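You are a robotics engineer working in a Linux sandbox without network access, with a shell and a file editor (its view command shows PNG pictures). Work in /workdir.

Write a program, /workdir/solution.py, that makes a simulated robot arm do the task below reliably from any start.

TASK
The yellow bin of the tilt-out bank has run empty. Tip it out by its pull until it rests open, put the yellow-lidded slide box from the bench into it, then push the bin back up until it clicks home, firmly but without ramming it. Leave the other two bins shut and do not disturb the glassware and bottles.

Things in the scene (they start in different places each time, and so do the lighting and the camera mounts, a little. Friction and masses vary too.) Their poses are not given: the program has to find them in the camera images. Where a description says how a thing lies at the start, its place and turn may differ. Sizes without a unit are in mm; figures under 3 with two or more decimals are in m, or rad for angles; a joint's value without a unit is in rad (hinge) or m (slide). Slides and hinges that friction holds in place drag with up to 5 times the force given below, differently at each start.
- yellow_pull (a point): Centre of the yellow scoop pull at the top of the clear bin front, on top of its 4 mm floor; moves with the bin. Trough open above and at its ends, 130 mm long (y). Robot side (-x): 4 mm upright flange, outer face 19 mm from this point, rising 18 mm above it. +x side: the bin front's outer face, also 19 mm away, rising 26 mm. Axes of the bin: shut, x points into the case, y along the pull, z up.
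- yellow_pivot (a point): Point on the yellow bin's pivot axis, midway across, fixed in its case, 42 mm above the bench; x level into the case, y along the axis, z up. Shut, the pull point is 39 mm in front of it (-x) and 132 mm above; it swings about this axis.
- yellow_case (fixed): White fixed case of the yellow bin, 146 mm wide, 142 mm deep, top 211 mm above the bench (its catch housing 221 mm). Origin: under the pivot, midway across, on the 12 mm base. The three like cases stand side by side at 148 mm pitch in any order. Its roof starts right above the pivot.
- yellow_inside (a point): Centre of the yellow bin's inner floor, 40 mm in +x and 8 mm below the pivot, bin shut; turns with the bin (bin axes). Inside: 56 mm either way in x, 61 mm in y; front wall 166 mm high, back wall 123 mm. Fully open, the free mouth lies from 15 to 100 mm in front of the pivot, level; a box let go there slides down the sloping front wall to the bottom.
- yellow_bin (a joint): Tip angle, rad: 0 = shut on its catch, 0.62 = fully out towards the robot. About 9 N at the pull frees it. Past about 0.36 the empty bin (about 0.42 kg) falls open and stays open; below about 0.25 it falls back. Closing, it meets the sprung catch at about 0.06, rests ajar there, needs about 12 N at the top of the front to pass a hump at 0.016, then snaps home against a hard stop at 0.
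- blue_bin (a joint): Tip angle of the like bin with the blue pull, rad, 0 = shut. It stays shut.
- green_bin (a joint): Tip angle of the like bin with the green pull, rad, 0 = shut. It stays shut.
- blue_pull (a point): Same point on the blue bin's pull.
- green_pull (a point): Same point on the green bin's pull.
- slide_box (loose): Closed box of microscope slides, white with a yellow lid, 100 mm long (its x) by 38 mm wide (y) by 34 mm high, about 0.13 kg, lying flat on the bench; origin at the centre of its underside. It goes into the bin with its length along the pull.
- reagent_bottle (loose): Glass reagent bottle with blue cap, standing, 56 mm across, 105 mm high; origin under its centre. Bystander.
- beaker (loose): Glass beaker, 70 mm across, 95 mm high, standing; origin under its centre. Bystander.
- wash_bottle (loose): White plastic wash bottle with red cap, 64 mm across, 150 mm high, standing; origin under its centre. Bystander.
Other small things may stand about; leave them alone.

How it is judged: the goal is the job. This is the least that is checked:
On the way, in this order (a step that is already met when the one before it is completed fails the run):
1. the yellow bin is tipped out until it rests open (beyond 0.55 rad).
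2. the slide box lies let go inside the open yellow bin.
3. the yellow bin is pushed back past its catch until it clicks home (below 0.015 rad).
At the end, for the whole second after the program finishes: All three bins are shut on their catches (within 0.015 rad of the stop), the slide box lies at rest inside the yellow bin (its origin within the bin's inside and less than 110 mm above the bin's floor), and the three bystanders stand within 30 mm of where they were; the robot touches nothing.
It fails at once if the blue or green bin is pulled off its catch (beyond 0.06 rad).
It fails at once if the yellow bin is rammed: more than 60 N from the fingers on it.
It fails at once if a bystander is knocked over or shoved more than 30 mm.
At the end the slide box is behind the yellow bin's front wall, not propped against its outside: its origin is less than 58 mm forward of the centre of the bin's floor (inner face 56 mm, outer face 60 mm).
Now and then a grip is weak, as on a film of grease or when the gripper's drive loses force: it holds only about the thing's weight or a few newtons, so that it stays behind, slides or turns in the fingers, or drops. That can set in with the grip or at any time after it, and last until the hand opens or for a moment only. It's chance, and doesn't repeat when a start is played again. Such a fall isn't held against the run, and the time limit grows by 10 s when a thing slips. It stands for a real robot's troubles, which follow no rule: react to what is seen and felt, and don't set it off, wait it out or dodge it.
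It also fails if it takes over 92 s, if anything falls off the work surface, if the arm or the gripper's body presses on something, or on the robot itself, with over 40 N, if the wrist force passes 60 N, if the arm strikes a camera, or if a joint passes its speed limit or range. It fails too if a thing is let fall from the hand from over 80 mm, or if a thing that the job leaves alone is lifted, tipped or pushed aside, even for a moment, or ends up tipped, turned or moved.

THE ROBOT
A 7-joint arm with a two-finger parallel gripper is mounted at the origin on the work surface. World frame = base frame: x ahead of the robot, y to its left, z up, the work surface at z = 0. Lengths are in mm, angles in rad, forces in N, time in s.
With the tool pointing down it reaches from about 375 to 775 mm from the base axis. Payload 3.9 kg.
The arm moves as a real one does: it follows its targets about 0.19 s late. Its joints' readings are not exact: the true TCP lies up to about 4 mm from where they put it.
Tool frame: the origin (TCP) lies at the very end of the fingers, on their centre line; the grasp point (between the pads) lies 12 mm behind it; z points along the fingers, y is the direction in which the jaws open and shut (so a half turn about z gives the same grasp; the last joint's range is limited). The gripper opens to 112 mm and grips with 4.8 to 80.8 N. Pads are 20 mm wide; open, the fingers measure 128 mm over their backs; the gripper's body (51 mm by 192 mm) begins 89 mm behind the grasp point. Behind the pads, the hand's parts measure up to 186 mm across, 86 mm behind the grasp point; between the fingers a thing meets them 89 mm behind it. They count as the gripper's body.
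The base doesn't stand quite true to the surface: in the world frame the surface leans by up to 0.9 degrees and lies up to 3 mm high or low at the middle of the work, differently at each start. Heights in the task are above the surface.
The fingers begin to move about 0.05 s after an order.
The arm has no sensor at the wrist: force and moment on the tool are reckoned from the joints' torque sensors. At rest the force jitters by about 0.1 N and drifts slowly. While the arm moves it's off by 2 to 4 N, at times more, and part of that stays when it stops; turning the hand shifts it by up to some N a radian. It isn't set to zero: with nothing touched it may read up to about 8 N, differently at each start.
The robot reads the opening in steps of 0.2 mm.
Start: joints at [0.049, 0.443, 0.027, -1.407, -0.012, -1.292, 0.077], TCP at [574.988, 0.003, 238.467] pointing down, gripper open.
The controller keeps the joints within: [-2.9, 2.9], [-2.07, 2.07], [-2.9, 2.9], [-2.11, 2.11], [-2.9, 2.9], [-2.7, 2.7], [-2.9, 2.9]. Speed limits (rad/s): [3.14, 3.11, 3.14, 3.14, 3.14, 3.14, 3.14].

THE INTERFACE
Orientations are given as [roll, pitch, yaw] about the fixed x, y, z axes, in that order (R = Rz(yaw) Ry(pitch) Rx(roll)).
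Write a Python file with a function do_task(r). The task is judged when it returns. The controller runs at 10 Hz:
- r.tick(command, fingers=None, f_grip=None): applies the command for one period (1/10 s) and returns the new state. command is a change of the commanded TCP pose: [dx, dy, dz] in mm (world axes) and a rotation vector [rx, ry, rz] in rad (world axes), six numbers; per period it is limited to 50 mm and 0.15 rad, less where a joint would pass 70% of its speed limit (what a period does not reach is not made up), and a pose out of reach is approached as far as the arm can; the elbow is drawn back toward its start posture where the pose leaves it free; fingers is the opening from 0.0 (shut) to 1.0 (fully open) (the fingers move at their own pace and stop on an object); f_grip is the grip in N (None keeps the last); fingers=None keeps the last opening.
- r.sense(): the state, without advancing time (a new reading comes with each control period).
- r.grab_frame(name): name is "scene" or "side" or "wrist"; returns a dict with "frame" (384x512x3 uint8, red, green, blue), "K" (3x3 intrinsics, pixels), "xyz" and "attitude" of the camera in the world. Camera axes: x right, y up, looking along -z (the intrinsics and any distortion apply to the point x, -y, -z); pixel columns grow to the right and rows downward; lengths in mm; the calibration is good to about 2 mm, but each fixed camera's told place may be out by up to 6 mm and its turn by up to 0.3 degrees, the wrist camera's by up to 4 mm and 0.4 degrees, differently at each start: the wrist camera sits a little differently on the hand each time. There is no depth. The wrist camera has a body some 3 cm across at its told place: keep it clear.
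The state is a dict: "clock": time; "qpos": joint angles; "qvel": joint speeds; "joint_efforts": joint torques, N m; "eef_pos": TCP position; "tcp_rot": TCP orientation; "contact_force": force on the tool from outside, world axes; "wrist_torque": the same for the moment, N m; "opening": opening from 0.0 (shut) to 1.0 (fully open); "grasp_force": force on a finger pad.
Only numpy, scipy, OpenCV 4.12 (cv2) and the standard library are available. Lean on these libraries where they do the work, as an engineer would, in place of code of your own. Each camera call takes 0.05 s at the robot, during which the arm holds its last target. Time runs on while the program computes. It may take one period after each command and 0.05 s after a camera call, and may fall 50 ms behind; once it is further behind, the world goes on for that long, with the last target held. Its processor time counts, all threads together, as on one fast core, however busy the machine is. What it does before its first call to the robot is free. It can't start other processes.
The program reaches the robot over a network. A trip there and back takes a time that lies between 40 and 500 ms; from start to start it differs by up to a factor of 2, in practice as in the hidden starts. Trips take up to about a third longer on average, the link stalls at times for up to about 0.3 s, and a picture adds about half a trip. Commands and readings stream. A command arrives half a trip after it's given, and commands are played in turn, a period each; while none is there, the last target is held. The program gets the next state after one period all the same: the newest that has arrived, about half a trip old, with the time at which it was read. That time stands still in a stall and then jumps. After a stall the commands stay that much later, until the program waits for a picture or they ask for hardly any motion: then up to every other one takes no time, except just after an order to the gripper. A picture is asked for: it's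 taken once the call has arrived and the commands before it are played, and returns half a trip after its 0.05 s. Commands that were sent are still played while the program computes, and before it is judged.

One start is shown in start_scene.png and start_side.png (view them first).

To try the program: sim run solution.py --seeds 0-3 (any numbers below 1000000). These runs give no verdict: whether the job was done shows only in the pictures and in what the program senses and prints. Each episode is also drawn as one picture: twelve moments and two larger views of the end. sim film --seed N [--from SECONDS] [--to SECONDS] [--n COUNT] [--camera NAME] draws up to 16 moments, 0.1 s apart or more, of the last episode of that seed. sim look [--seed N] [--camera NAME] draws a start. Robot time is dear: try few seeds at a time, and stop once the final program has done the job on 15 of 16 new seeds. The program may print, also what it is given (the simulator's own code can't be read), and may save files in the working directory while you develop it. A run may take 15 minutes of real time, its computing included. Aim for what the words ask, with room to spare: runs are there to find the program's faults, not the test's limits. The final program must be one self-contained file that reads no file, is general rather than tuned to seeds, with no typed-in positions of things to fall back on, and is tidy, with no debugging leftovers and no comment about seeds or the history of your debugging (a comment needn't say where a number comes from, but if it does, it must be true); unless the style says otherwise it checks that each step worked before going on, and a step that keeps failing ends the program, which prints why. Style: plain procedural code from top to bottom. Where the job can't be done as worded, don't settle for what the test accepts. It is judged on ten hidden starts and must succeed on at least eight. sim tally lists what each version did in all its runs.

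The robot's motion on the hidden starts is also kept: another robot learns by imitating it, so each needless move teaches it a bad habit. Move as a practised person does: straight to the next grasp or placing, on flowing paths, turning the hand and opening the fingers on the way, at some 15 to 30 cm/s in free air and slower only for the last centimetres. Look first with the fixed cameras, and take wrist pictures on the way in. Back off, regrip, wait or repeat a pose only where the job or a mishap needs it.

View /workdir/start_scene.png

View /workdir/start_side.png

```bash
cd /workdir; ls -la; sim --help; sim run --help; sim look --help; sim film --help; nproc; python3 -c "import cv2,scipy,numpy;print(cv2.__version__,scipy.__version__,numpy.__version__)"
```

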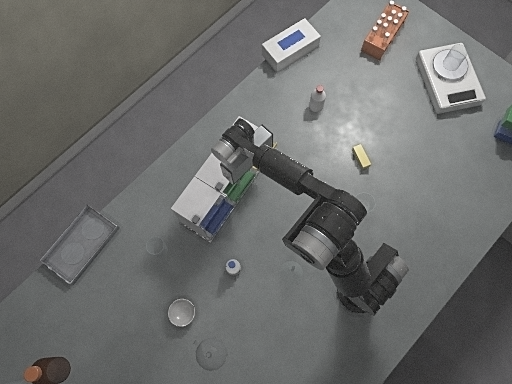

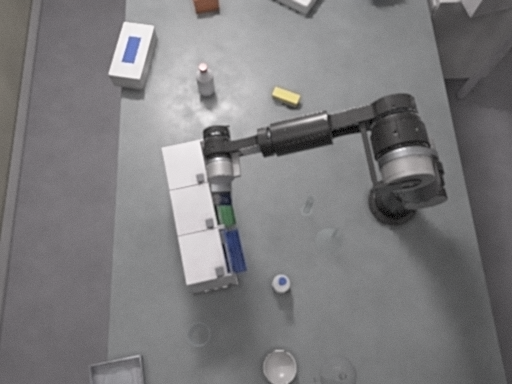

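```text
total 532
drwxr-xr-x  3 agent agent   4096 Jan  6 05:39 .
drwxr-xr-x 23 root  root    4096 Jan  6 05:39 ..
drwxr-xr-x  2 agent agent   4096 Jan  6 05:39 pics
-rw-r--r--  1 agent agent 278980 Jan  1  1970 start_scene.png
-rw-r--r--  1 agent agent 249165 Jan  1  1970 start_side.png
usage: sim [-h] {run,look,film,tally} ...

positional arguments:
  {run,look,film,tally}

options:
  -h, --help            show this help message and exit
usage: sim run [-h] [--seeds SEEDS] [--film] program

positional arguments:
  program

options:
  -h, --help     show this help message and exit
  --seeds SEEDS
  --film
usage: sim look [-h] [--seed SEED] [--camera CAMERA]

options:
  -h, --help       show this help message and exit
  --seed SEED
  --camera CAMERA
usage: sim film [-h] [--seed SEED] [--from START] [--to STOP] [--n N]
                [--camera CAMERA]

options:
  -h, --help       show this help message and exit
  --seed SEED
  --from START
  --to STOP
  --n N
  --camera CAMERA
4
4.12.0 1.16.1 2.3.5
```

```bash
cd /workdir; mkdir -p d; cat > probe.py <<'E'
import numpy as np, cv2, pickle, time, os
def do_task(r):
    s=r.sense(); print(s)
    out={'s':s}
    for n in ['scene','side','wrist']:
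        f=r.grab_frame(n); out[n]=f
        print(n,{k:v for k,v in f.items() if k!='frame'}, r.sense()['clock'])
    i=0
    pickle.dump(out,open('d/p_%d.pkl'%int(abs(out['scene']['xyz'][0])*1000),'wb'))
E
time sim run probe.py --seeds 0-3; ls d pics; sim look --seed 5 --camera wrist; sim tally
```

```text
seed 0: ran (1.8 s)
  peaks (forces smoothed over 0.04 s; joint_speed as a share of its limit): {'wrist_N': 0.15, 'joint_speed': 0.0}
  printed:
    {'clock': 0.0, 'qpos': array([ 0.04889048,  0.44351314,  0.02752729, -1.40801255, -0.01209747,
           -1.29164705,  0.07703564]), 'qvel': array([-0.00328461, -0.00124706, -0.00269667, -0.00061662,  0.00159295,
            0.00617289,  0.00048154]), 'joint_efforts': array([ -1.09454619, -42.43478641,  -2.52874702,  17.90834231,
            -1.14474549,  -0.57796155,  -0.04546867]), 'eef_pos': array([5.74627303e+02, 7.69350405e-02, 2.37840206e+02]), 'tcp_rot': array([-3.14151523e+00,  1.42331650e-03,  7.01062843e-05]), 'contact_force': array([ 1.84273916,  1.50369579, -2.38868166]), 'wrist_torque': array([ 0.14438537, -0.2839054 , -0.06805946]), 'grasp_force': 0.0, 'opening': 1.0000089206066012}
    scene {'K': array([[446.02052285,   0.        , 261.52950512],
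           [  0.        , 446.02052285, 195.55630715],
           [  0.        ,   0.        ,   1.        ]]), 'xyz': array([ 132.18245519,  370.35538771, 1785.37429876]), 'attitude': array([ 0.30682522,  0.00377629, -2.37685379])} 0.125
    side {'K': array([[464.96697255,   0.        , 247.3254044 ],
           [  0.        , 464.96697255, 189.75773175],
           [  0.        ,   0.        ,   1.        ]]), 'xyz': array([ 547.03328589,  439.54600283, 1530.12152957]), 'attitude': array([ 0.31699427, -0.01034689,  3.11729556])} 0.2667
    wrist {'K': array([[296.61300366,   0.        , 254.51741187],
           [  0.        , 296.61300366, 194.45675275],
           [  0.        ,   0.        ,   1.        ]]), 'xyz': array([650.55557049,   2.87679072, 428.33850756]), 'attitude': array([-2.49584672e-01,  3.52043507e-04, -1.56987323e+00])} 0.4667
seed 1: ran (1.74 s)
  peaks (forces smoothed over 0.04 s; joint_speed as a share of its limit): {'wrist_N': 0.14, 'joint_speed': 0.0}
  printed:
    {'clock': 0.0, 'qpos': array([ 0.04890591,  0.44352919,  0.02748601, -1.40803671, -0.01209385,
           -1.29159476,  0.07699067]), 'qvel': array([-0.00271387, -0.00022531,  0.00345517,  0.00290158,  0.00181812,
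            0.00175376,  0.00138167]), 'joint_efforts': array([  1.81605385, -32.77023701,   0.09187562,  18.33040715,
            -0.36962481,   0.17870711,  -0.21934675]), 'eef_pos': array([5.74631007e+02, 6.54364452e-02, 2.37823679e+02]), 'tcp_rot': array([-3.14152793e+00,  1.41070895e-03,  9.24686814e-05]), 'contact_force': array([-0.3391367 , -2.88661806, -0.65515998]), 'wrist_torque': array([-0.054819  ,  0.05327982, -0.23571189]), 'grasp_force': 0.0, 'opening': 1.0000089206066012}
    scene {'K': array([[446.02052285,   0.        , 261.52950512],
           [  0.        , 446.02052285, 195.55630715],
           [  0.        ,   0.        ,   1.        ]]), 'xyz': array([ 156.15160094,  365.26387283, 1745.13656726]), 'attitude': array([ 0.30022657, -0.00848958, -2.3330786 ])} 0.1167
    side {'K': array([[464.96697255,   0.        , 247.3254044 ],
           [  0.        , 464.96697255, 189.75773175],
           [  0.        ,   0.        ,   1.        ]]), 'xyz': array([ 565.30537859,  467.89813869, 1537.03208012]), 'attitude': array([ 0.32644982, -0.00700635,  3.06926938])} 0.25
    wrist {'K': array([[296.61300366,   0.        , 254.51741187],
           [  0.        , 296.61300366, 194.45675275],
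           [  0.        ,   0.        ,   1.        ]]), 'xyz': array([650.55261837,   2.86746049, 428.34441177]), 'attitude': array([-2.49588862e-01,  3.44713453e-04, -1.56988823e+00])} 0.4083
seed 2: ran (1.92 s)
  peaks (forces smoothed over 0.04 s; joint_speed as a share of its limit): {'wrist_N': 0.02, 'joint_speed': 0.0}
  printed:
    {'clock': 0.0, 'qpos': array([ 0.04894594,  0.44353685,  0.02751227, -1.40802077, -0.01211499,
           -1.29156589,  0.07700577]), 'qvel': array([ 0.00202592,  0.00112176,  0.00188508, -0.00264991,  0.00086859,
            0.00086845,  0.00076607]), 'joint_efforts': array([-3.82837150e-01, -4.24852593e+01, -1.87951072e+00,  1.38684610e+01,
           -1.04159980e+00, -3.59694152e-02, -1.58167626e-02]), 'eef_pos': array([5.74650715e+02, 9.67367138e-02, 2.37824954e+02]), 'tcp_rot': array([-3.14153393e+00,  1.37266522e-03,  1.46780213e-04]), 'contact_force': array([-0.15599773,  0.09472619, -2.43661118]), 'wrist_torque': array([ 0.18235367, -0.02278171, -0.01503846]), 'grasp_force': 0.0, 'opening': 1.0000089206066012}
    scene {'K': array([[446.02052285,   0.        , 261.52950512],
           [  0.        , 446.02052285, 195.55630715],
           [  0.        ,   0.        ,   1.        ]]), 'xyz': array([ 146.35180357,  373.01820307, 1767.64209966]), 'attitude': array([ 0.3156583,  0.0217149, -2.439925 ])} 0.225
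    side {'K': array([[464.96697255,   0.        , 247.3254044 ],
           [  0.        , 464.96697255, 189.75773175],
           [  0.        ,   0.        ,   1.        ]]), 'xyz': array([ 538.35691295,  454.30879625, 1564.21190251]), 'attitude': array([0.32098363, 0.00396975, 3.13632813])} 0.3833
    wrist {'K': array([[296.61300366,   0.        , 254.51741187],
           [  0.        , 296.61300366, 194.45675275],
           [  0.        ,   0.        ,   1.        ]]), 'xyz': array([650.55035171,   2.87991315, 428.34197703]), 'attitude': array([-2.49590478e-01,  3.53069129e-04, -1.56987008e+00])} 0.5833
seed 3: ran (1.87 s)
  peaks (forces smoothed over 0.04 s; joint_speed as a share of its limit): {'wrist_N': 0.01, 'joint_speed': 0.0}
  printed:
    {'clock': 0.0, 'qpos': array([ 0.04891375,  0.44354427,  0.02748587, -1.40802192, -0.01206254,
           -1.29158868,  0.07701305]), 'qvel': array([ 3.14789583e-04,  1.66681924e-03, -9.42719020e-04, -2.01791033e-03,
           -3.86916666e-05, -1.89885327e-03,  1.30004861e-05]), 'joint_efforts': array([ -0.63108809, -32.2925392 ,  -2.08717125,  11.6800425 ,
            -0.74942563,  -0.36496255,   0.07211338]), 'eef_pos': array([5.74638087e+02, 8.09506757e-02, 2.37819134e+02]), 'tcp_rot': array([-3.14149720e+00,  1.40727380e-03,  6.89917974e-05]), 'contact_force': array([1.15153792, 0.95812376, 1.98801099]), 'wrist_torque': array([ 0.04071106, -0.15644548,  0.04440117]), 'grasp_force': 0.0, 'opening': 1.0000089206066012}
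    scene {'K': array([[446.02052285,   0.        , 261.52950512],
           [  0.        , 446.02052285, 195.55630715],
           [  0.        ,   0.        ,   1.        ]]), 'xyz': array([ 123.979331  ,  368.34581656, 1760.04903814]), 'attitude': array([ 0.32475678,  0.01532222, -2.38885188])} 0.1417
    side {'K': array([[464.96697255,   0.        , 247.3254044 ],
           [  0.        , 464.96697255, 189.75773175],
           [  0.        ,   0.        ,   1.        ]]), 'xyz': array([ 503.47793883,  469.57579861, 1524.06304165]), 'attitude': array([0.34479599, 0.0121626 , 3.11720165])} 0.3167
    wrist {'K': array([[296.61300366,   0.        , 254.51741187],
           [  0.        , 296.61300366, 194.45675275],
           [  0.        ,   0.        ,   1.        ]]), 'xyz': array([650.55659141,   2.87053605, 428.33057294]), 'attitude': array([-2.49592852e-01,  3.48943538e-04, -1.56988256e+00])} 0.525
4 run
d:
p_123979.pkl
p_132182.pkl
p_146351.pkl
p_156151.pkl

pics:
picture: /workdir/pics/look_1.png
version 1, probe.py: 4 runs, on seeds 0-3; peak wrist force 0 N, highest fall 0 mm, largest shift of a thing to be left alone 0 mm
The program as it stands hasn't run.

real	0m6.461s
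user	0m0.031s
sys	0m0.004s
```

```bash
cd /workdir; cat > v.py <<'E'
import pickle,glob,cv2,numpy as np
for i,k in enumerate(['132182','156151','146351','123979']):
    d=pickle.load(open(f'd/p_{k}.pkl','rb'))
    a=[cv2.resize(d[n]['frame'][:,:,::-1],None,fx=2,fy=2,interpolation=cv2.INTER_CUBIC) for n in ['scene','side','wrist']]
    cv2.imwrite(f'd/v{i}.png',np.vstack([np.hstack(a[:2]),np.hstack([a[2],0*a[2]])]))
E
python3 v.py
```

View /workdir/d/v0.png

View /workdir/d/v1.png

View /workdir/d/v2.png

View /workdir/d/v3.png

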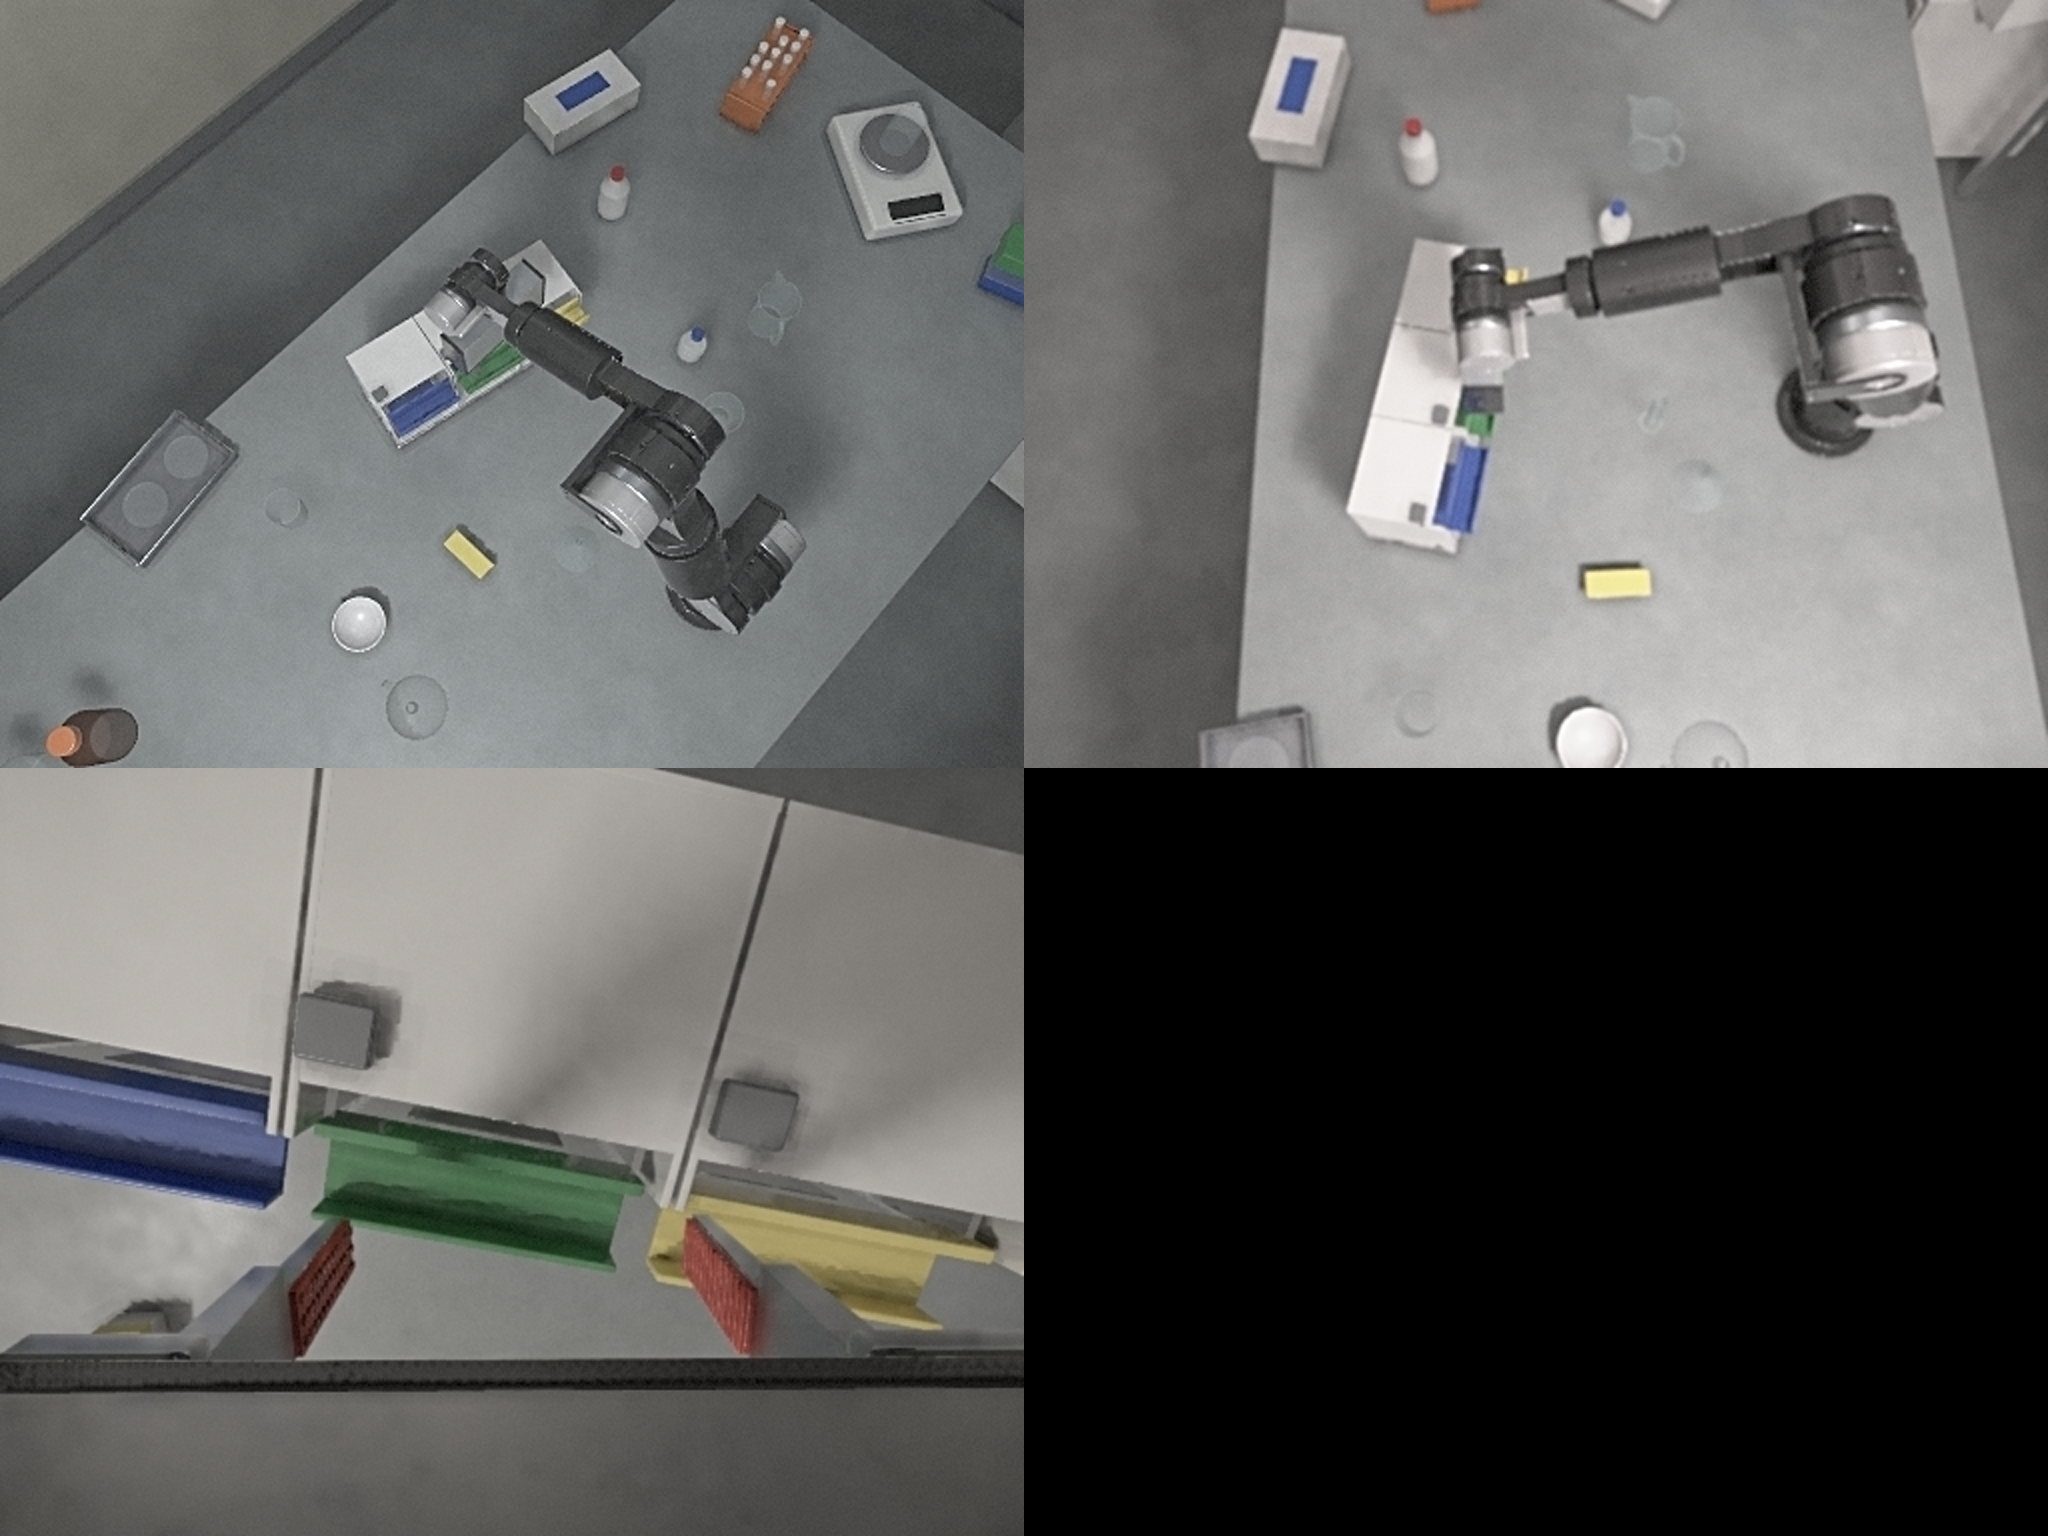

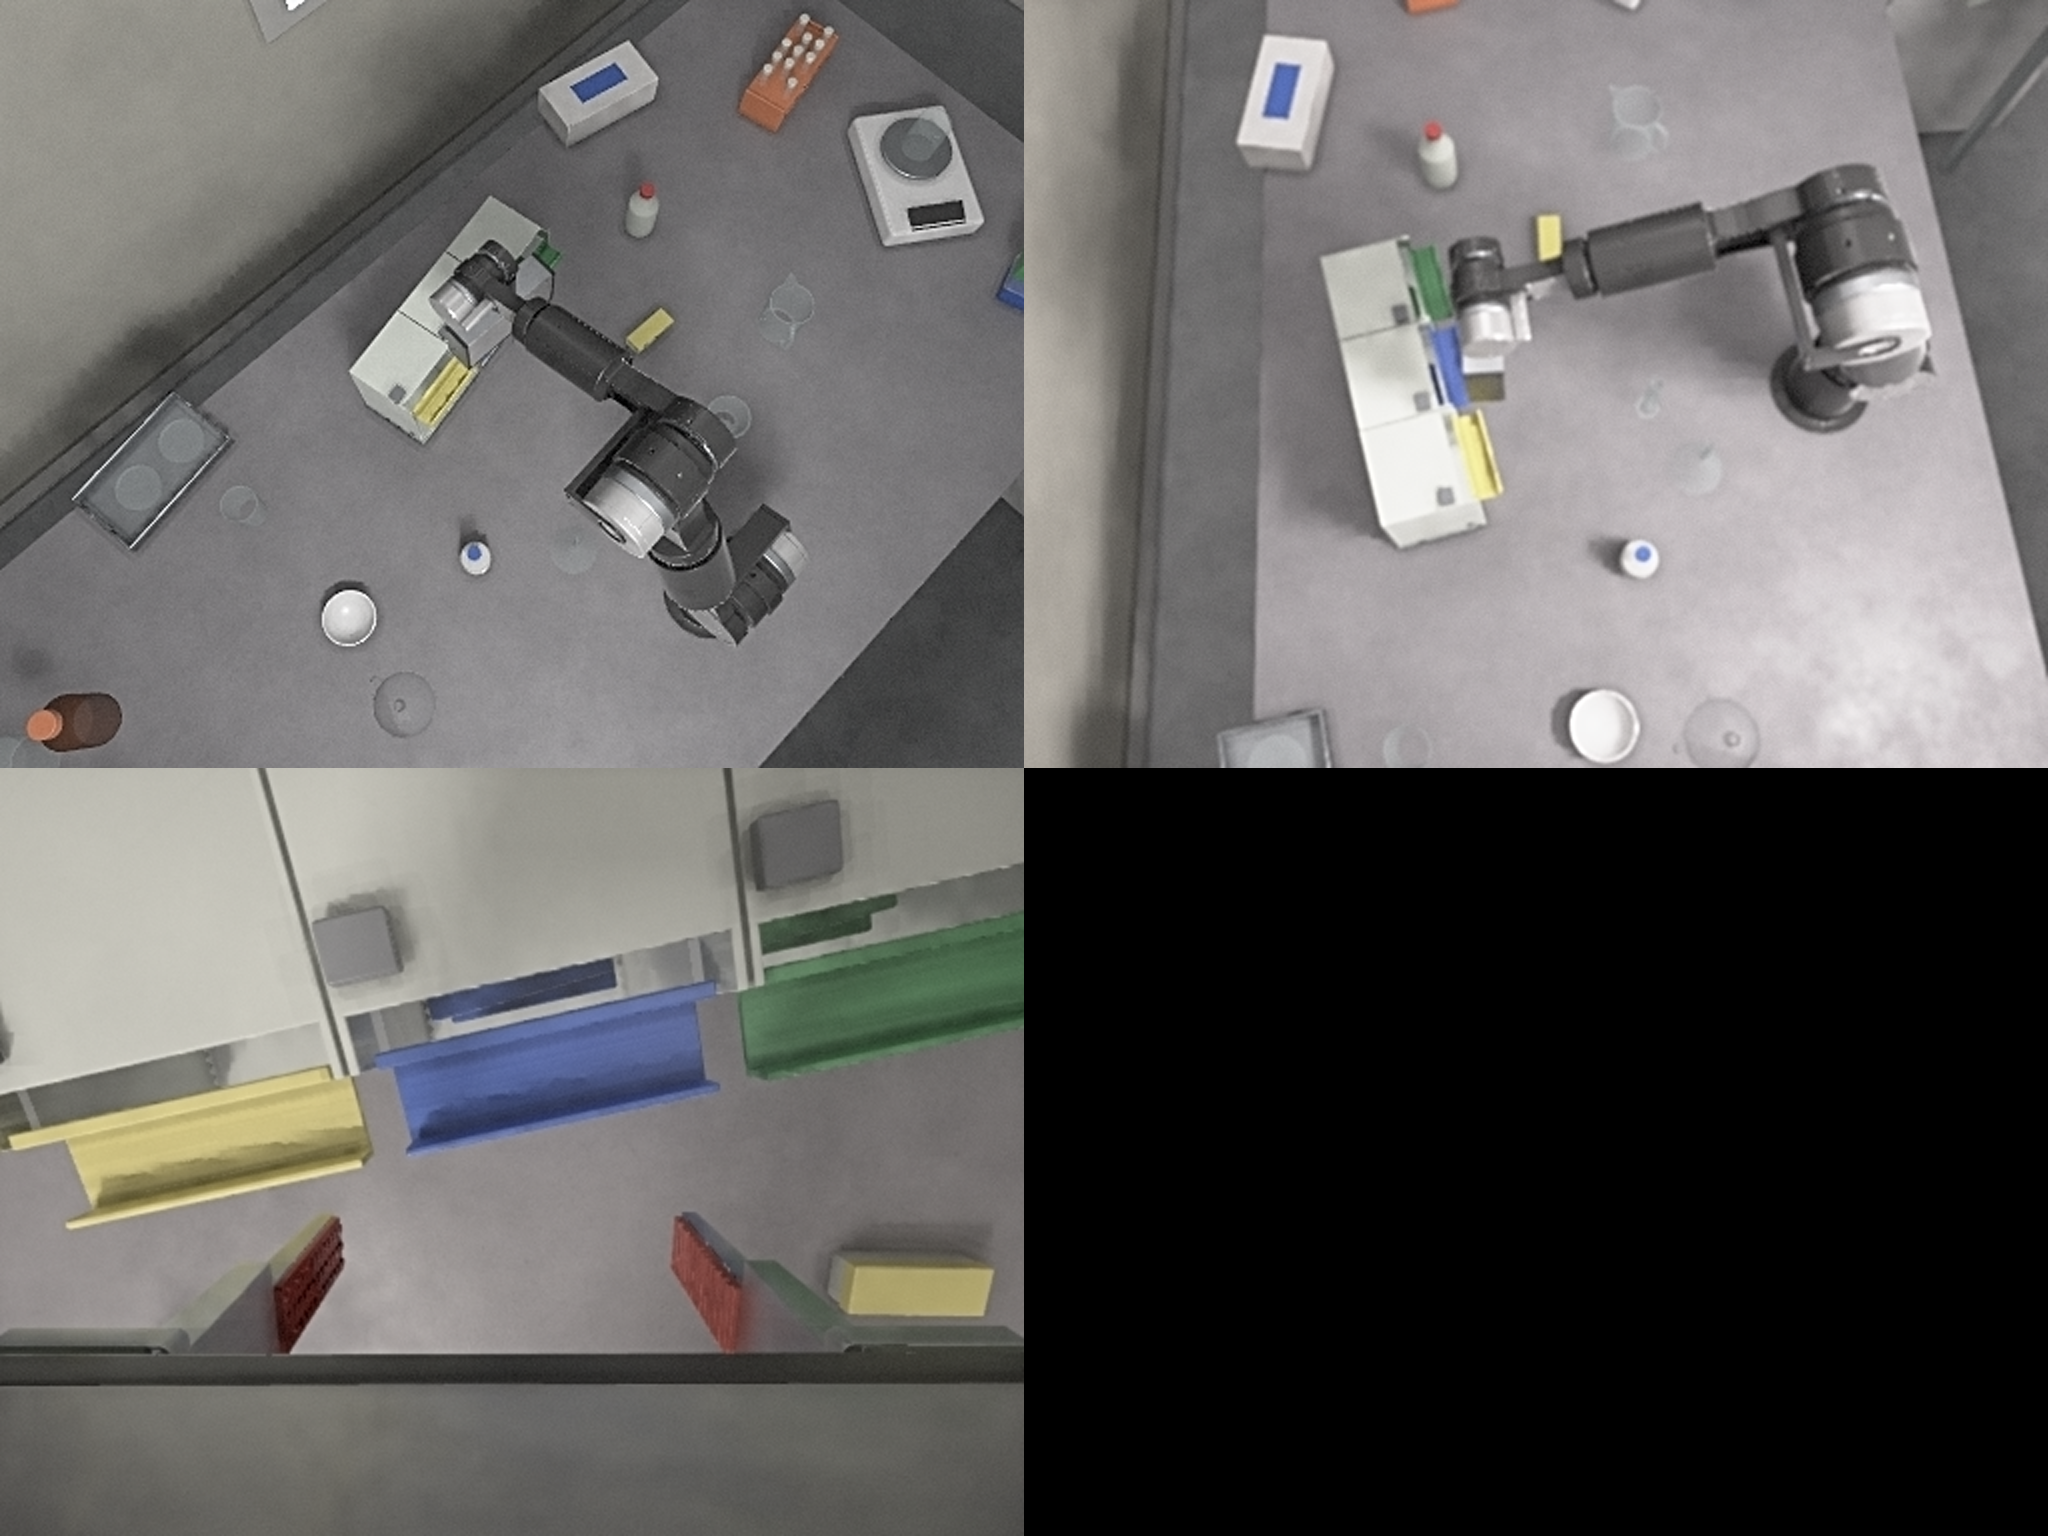

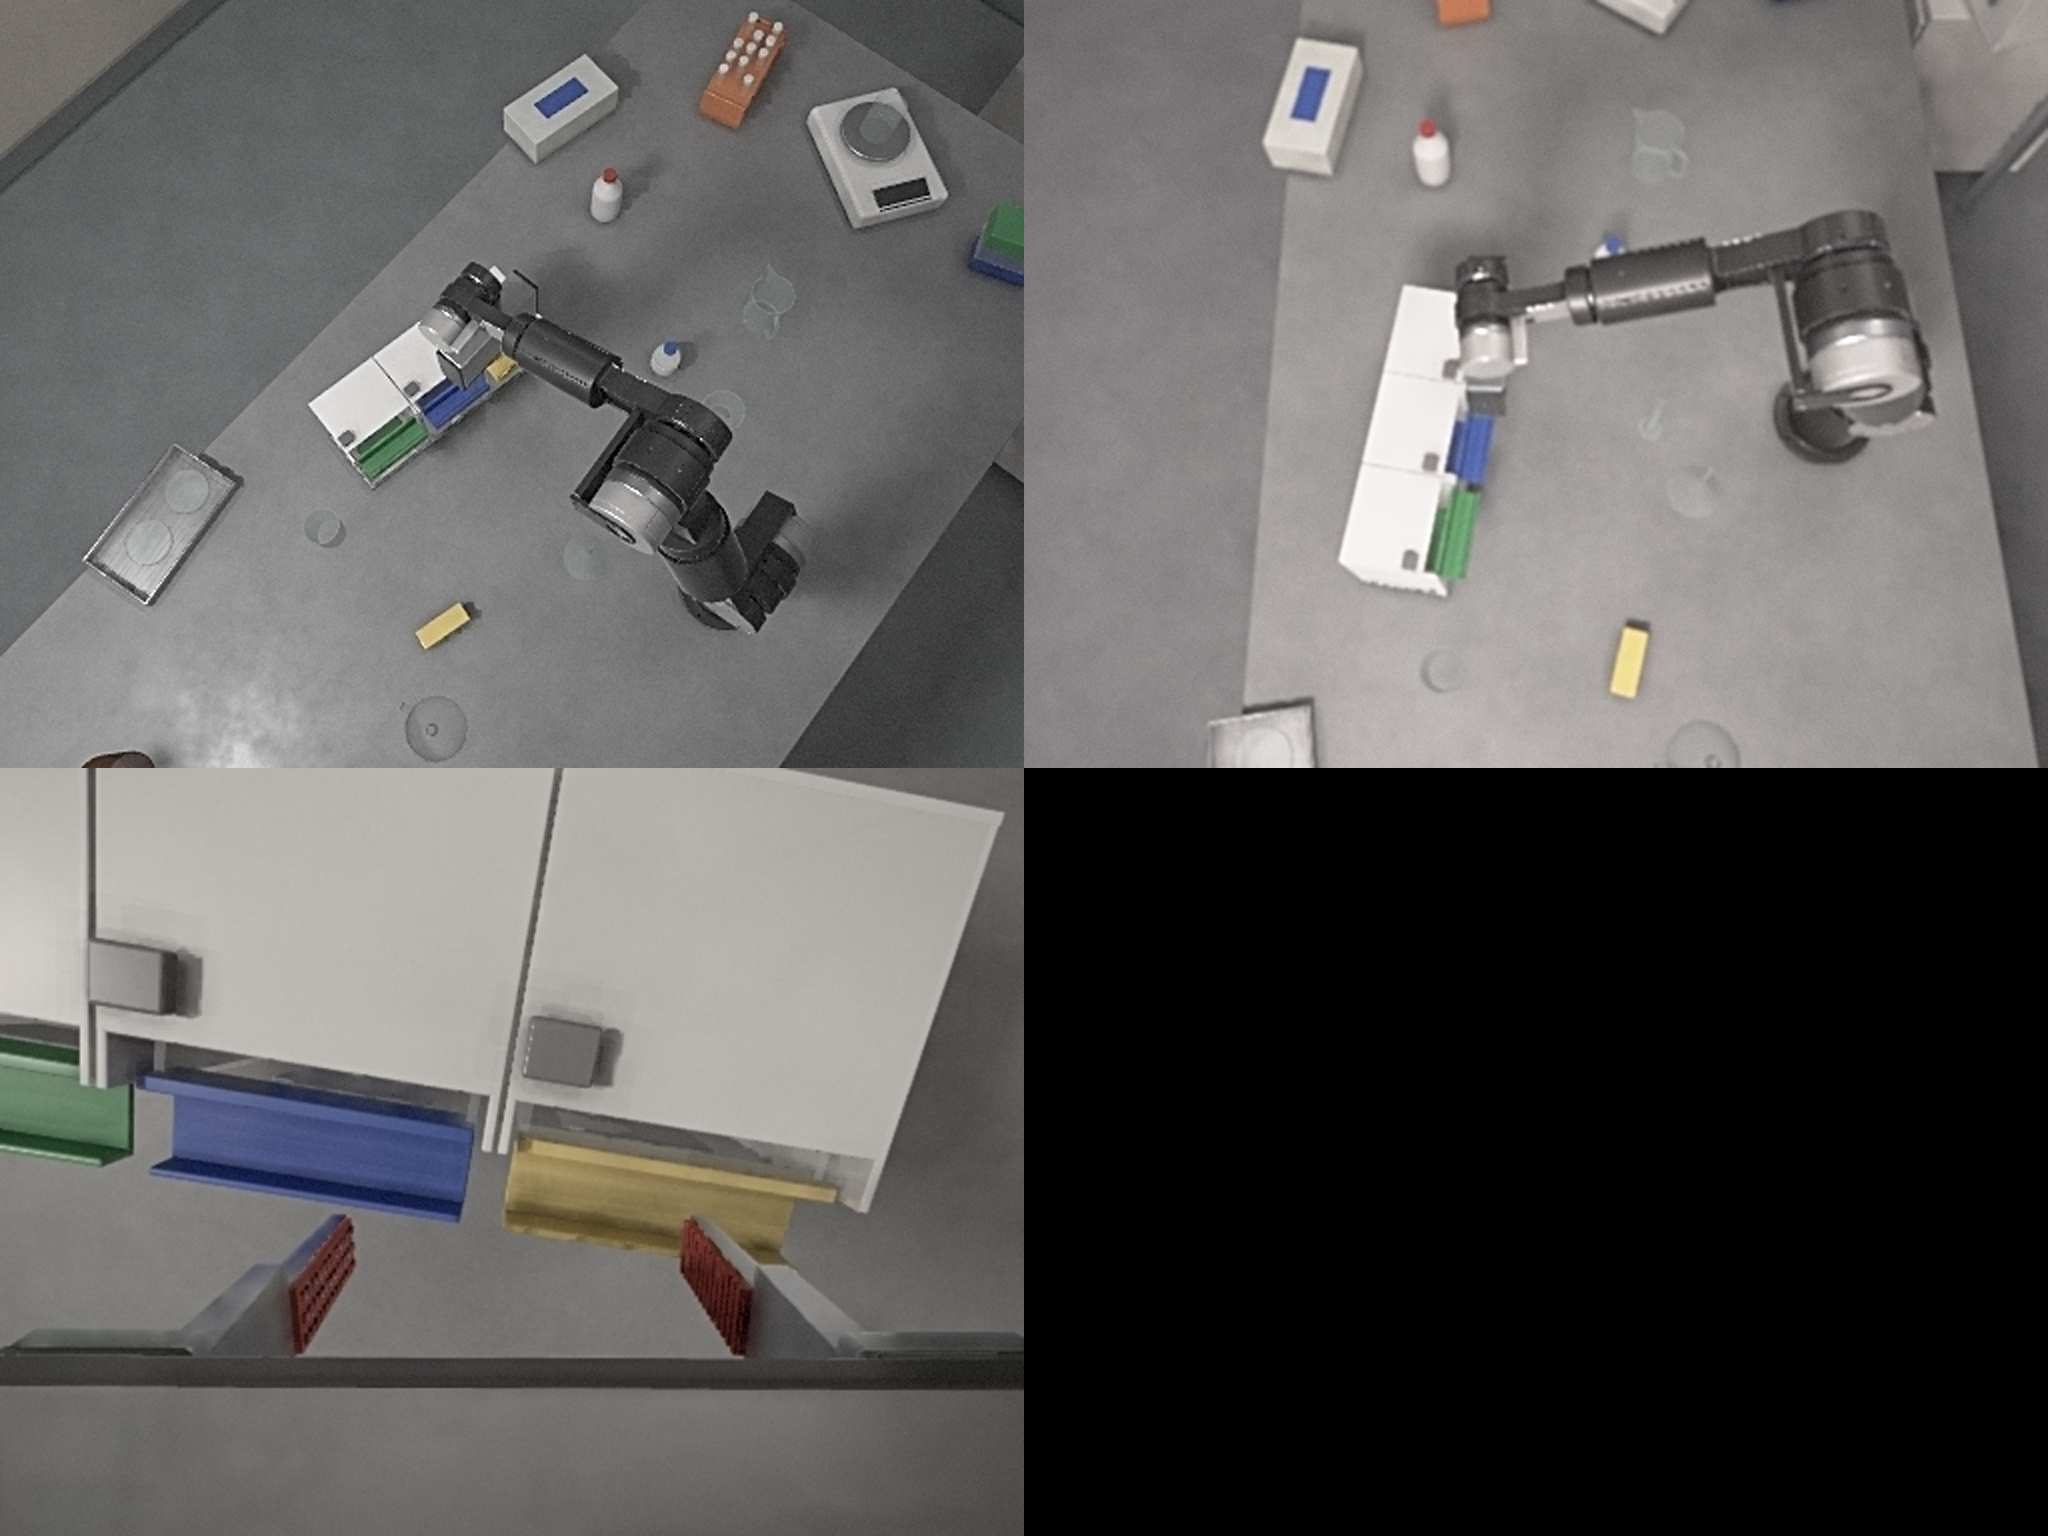

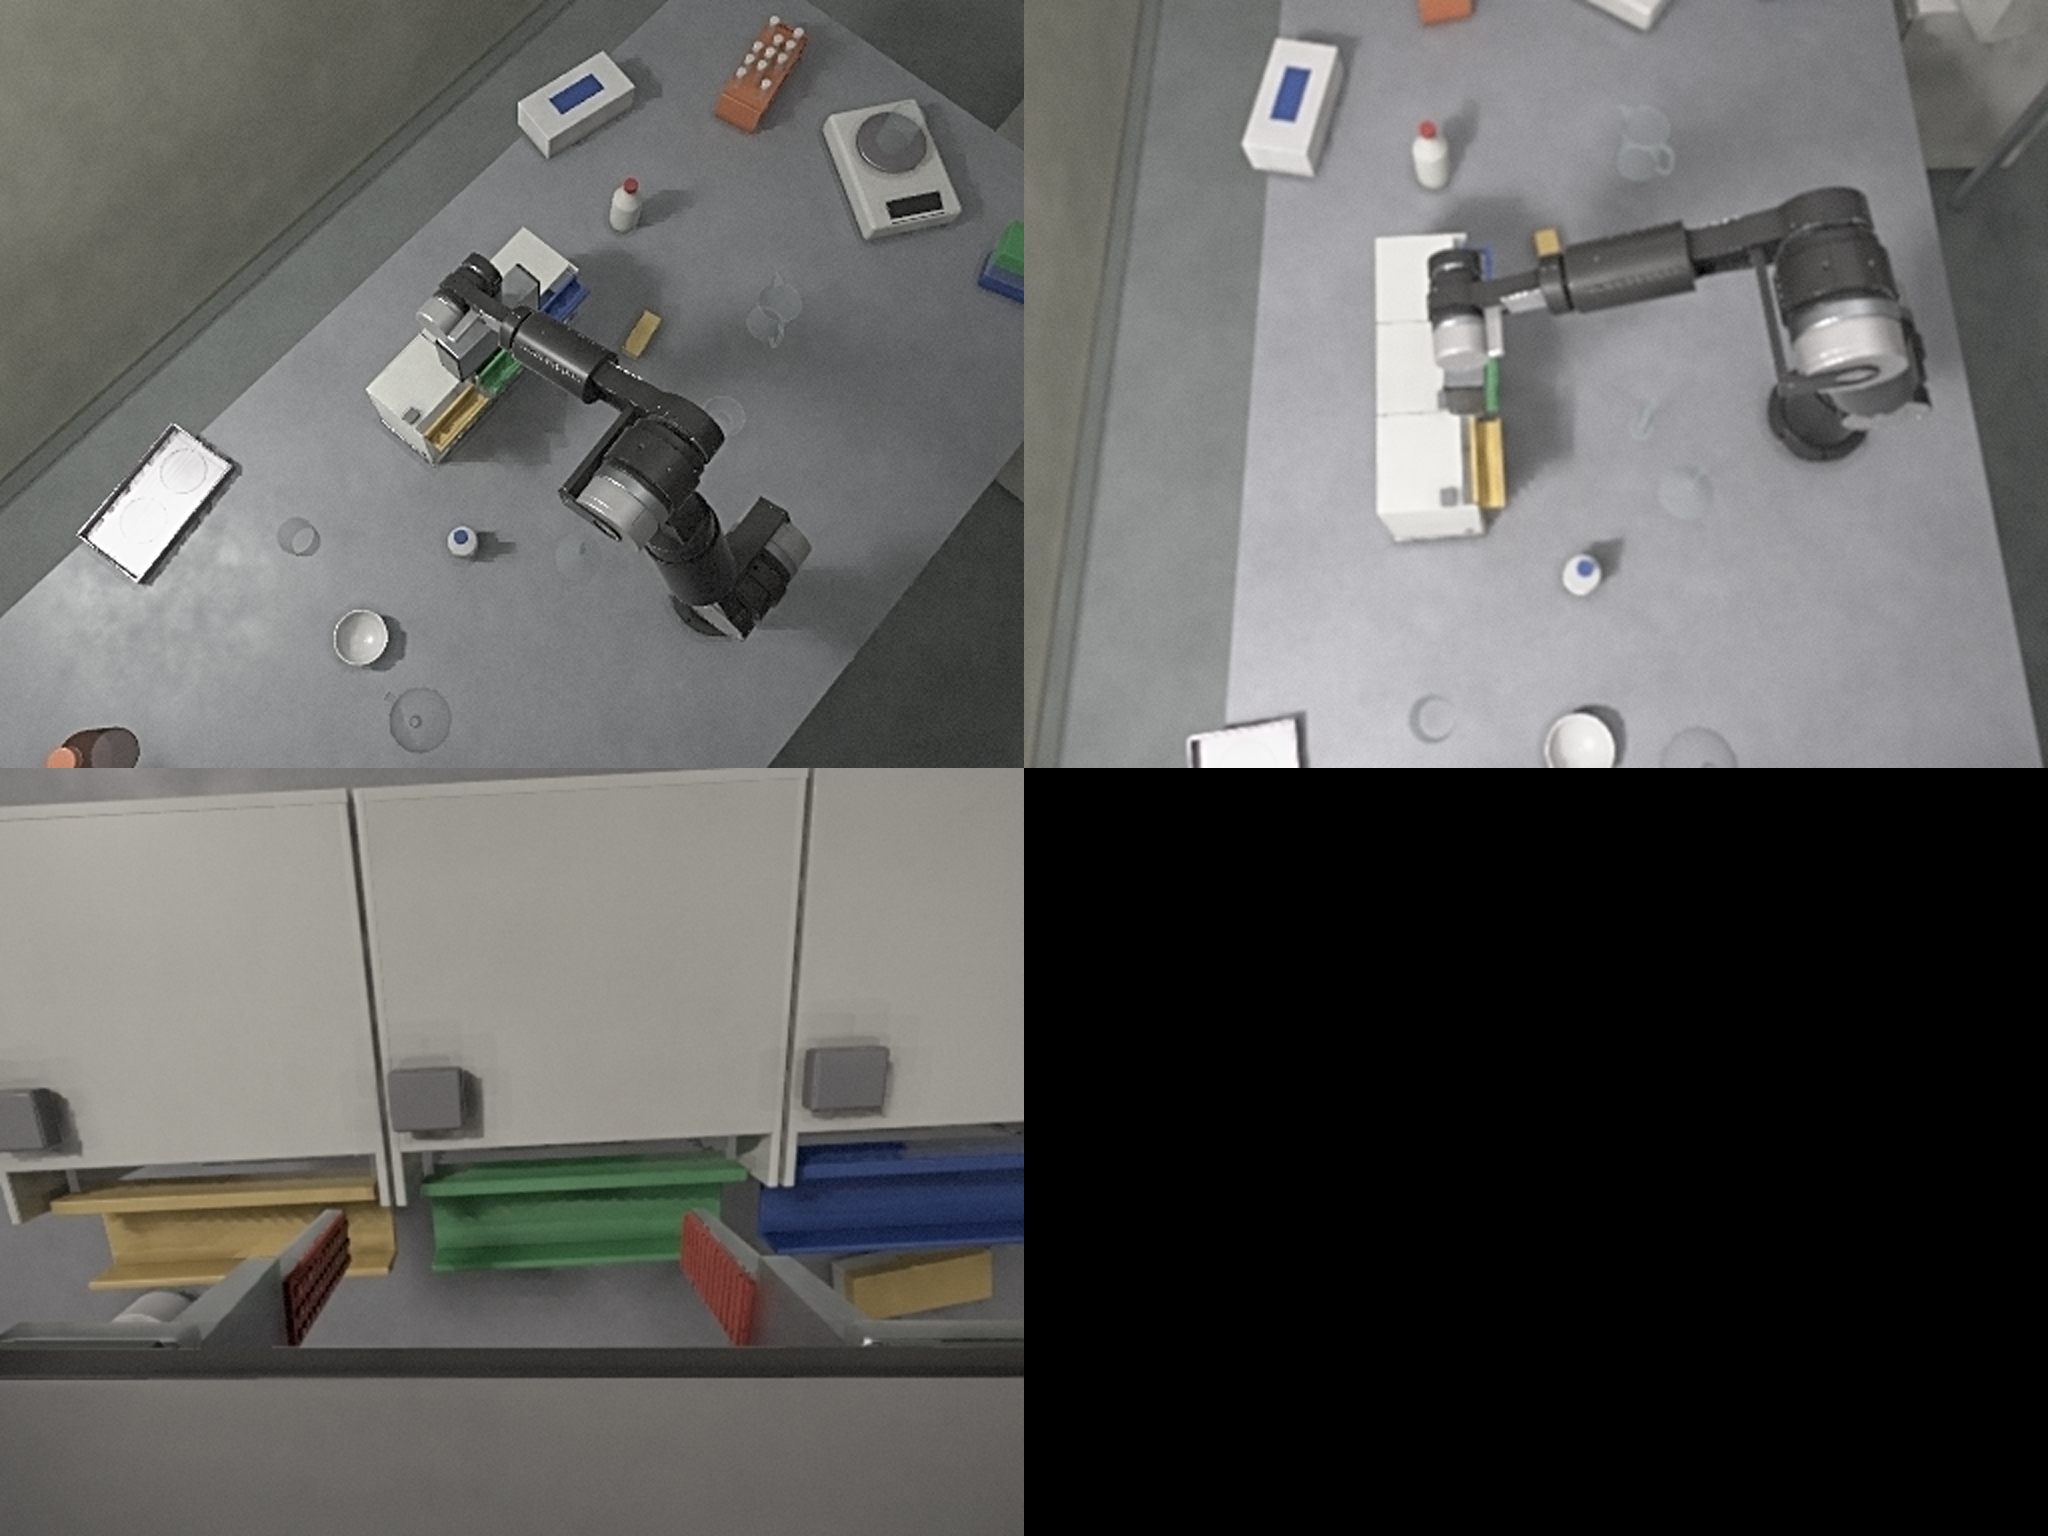

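```bash
cd /workdir; for s in $(seq 4 23); do sim look --seed $s --camera side; done | tail -2; python3 -c "
import cv2,numpy as np
a=[cv2.imread(f'pics/look_{i}.png') for i in range(2,22)];print(a[0].shape, cv2.imread('pics/look_1.png').shape)
a=[cv2.resize(x,(512,384))[:,60:460] for x in a]
cv2.imwrite('d/m.png',np.vstack([np.hstack(a[i:i+5]) for i in range(0,20,5)]))"
```

View /workdir/d/m.png

```text
picture: /workdir/pics/look_20.png
picture: /workdir/pics/look_21.png
(384, 512, 3) (384, 512, 3)
```

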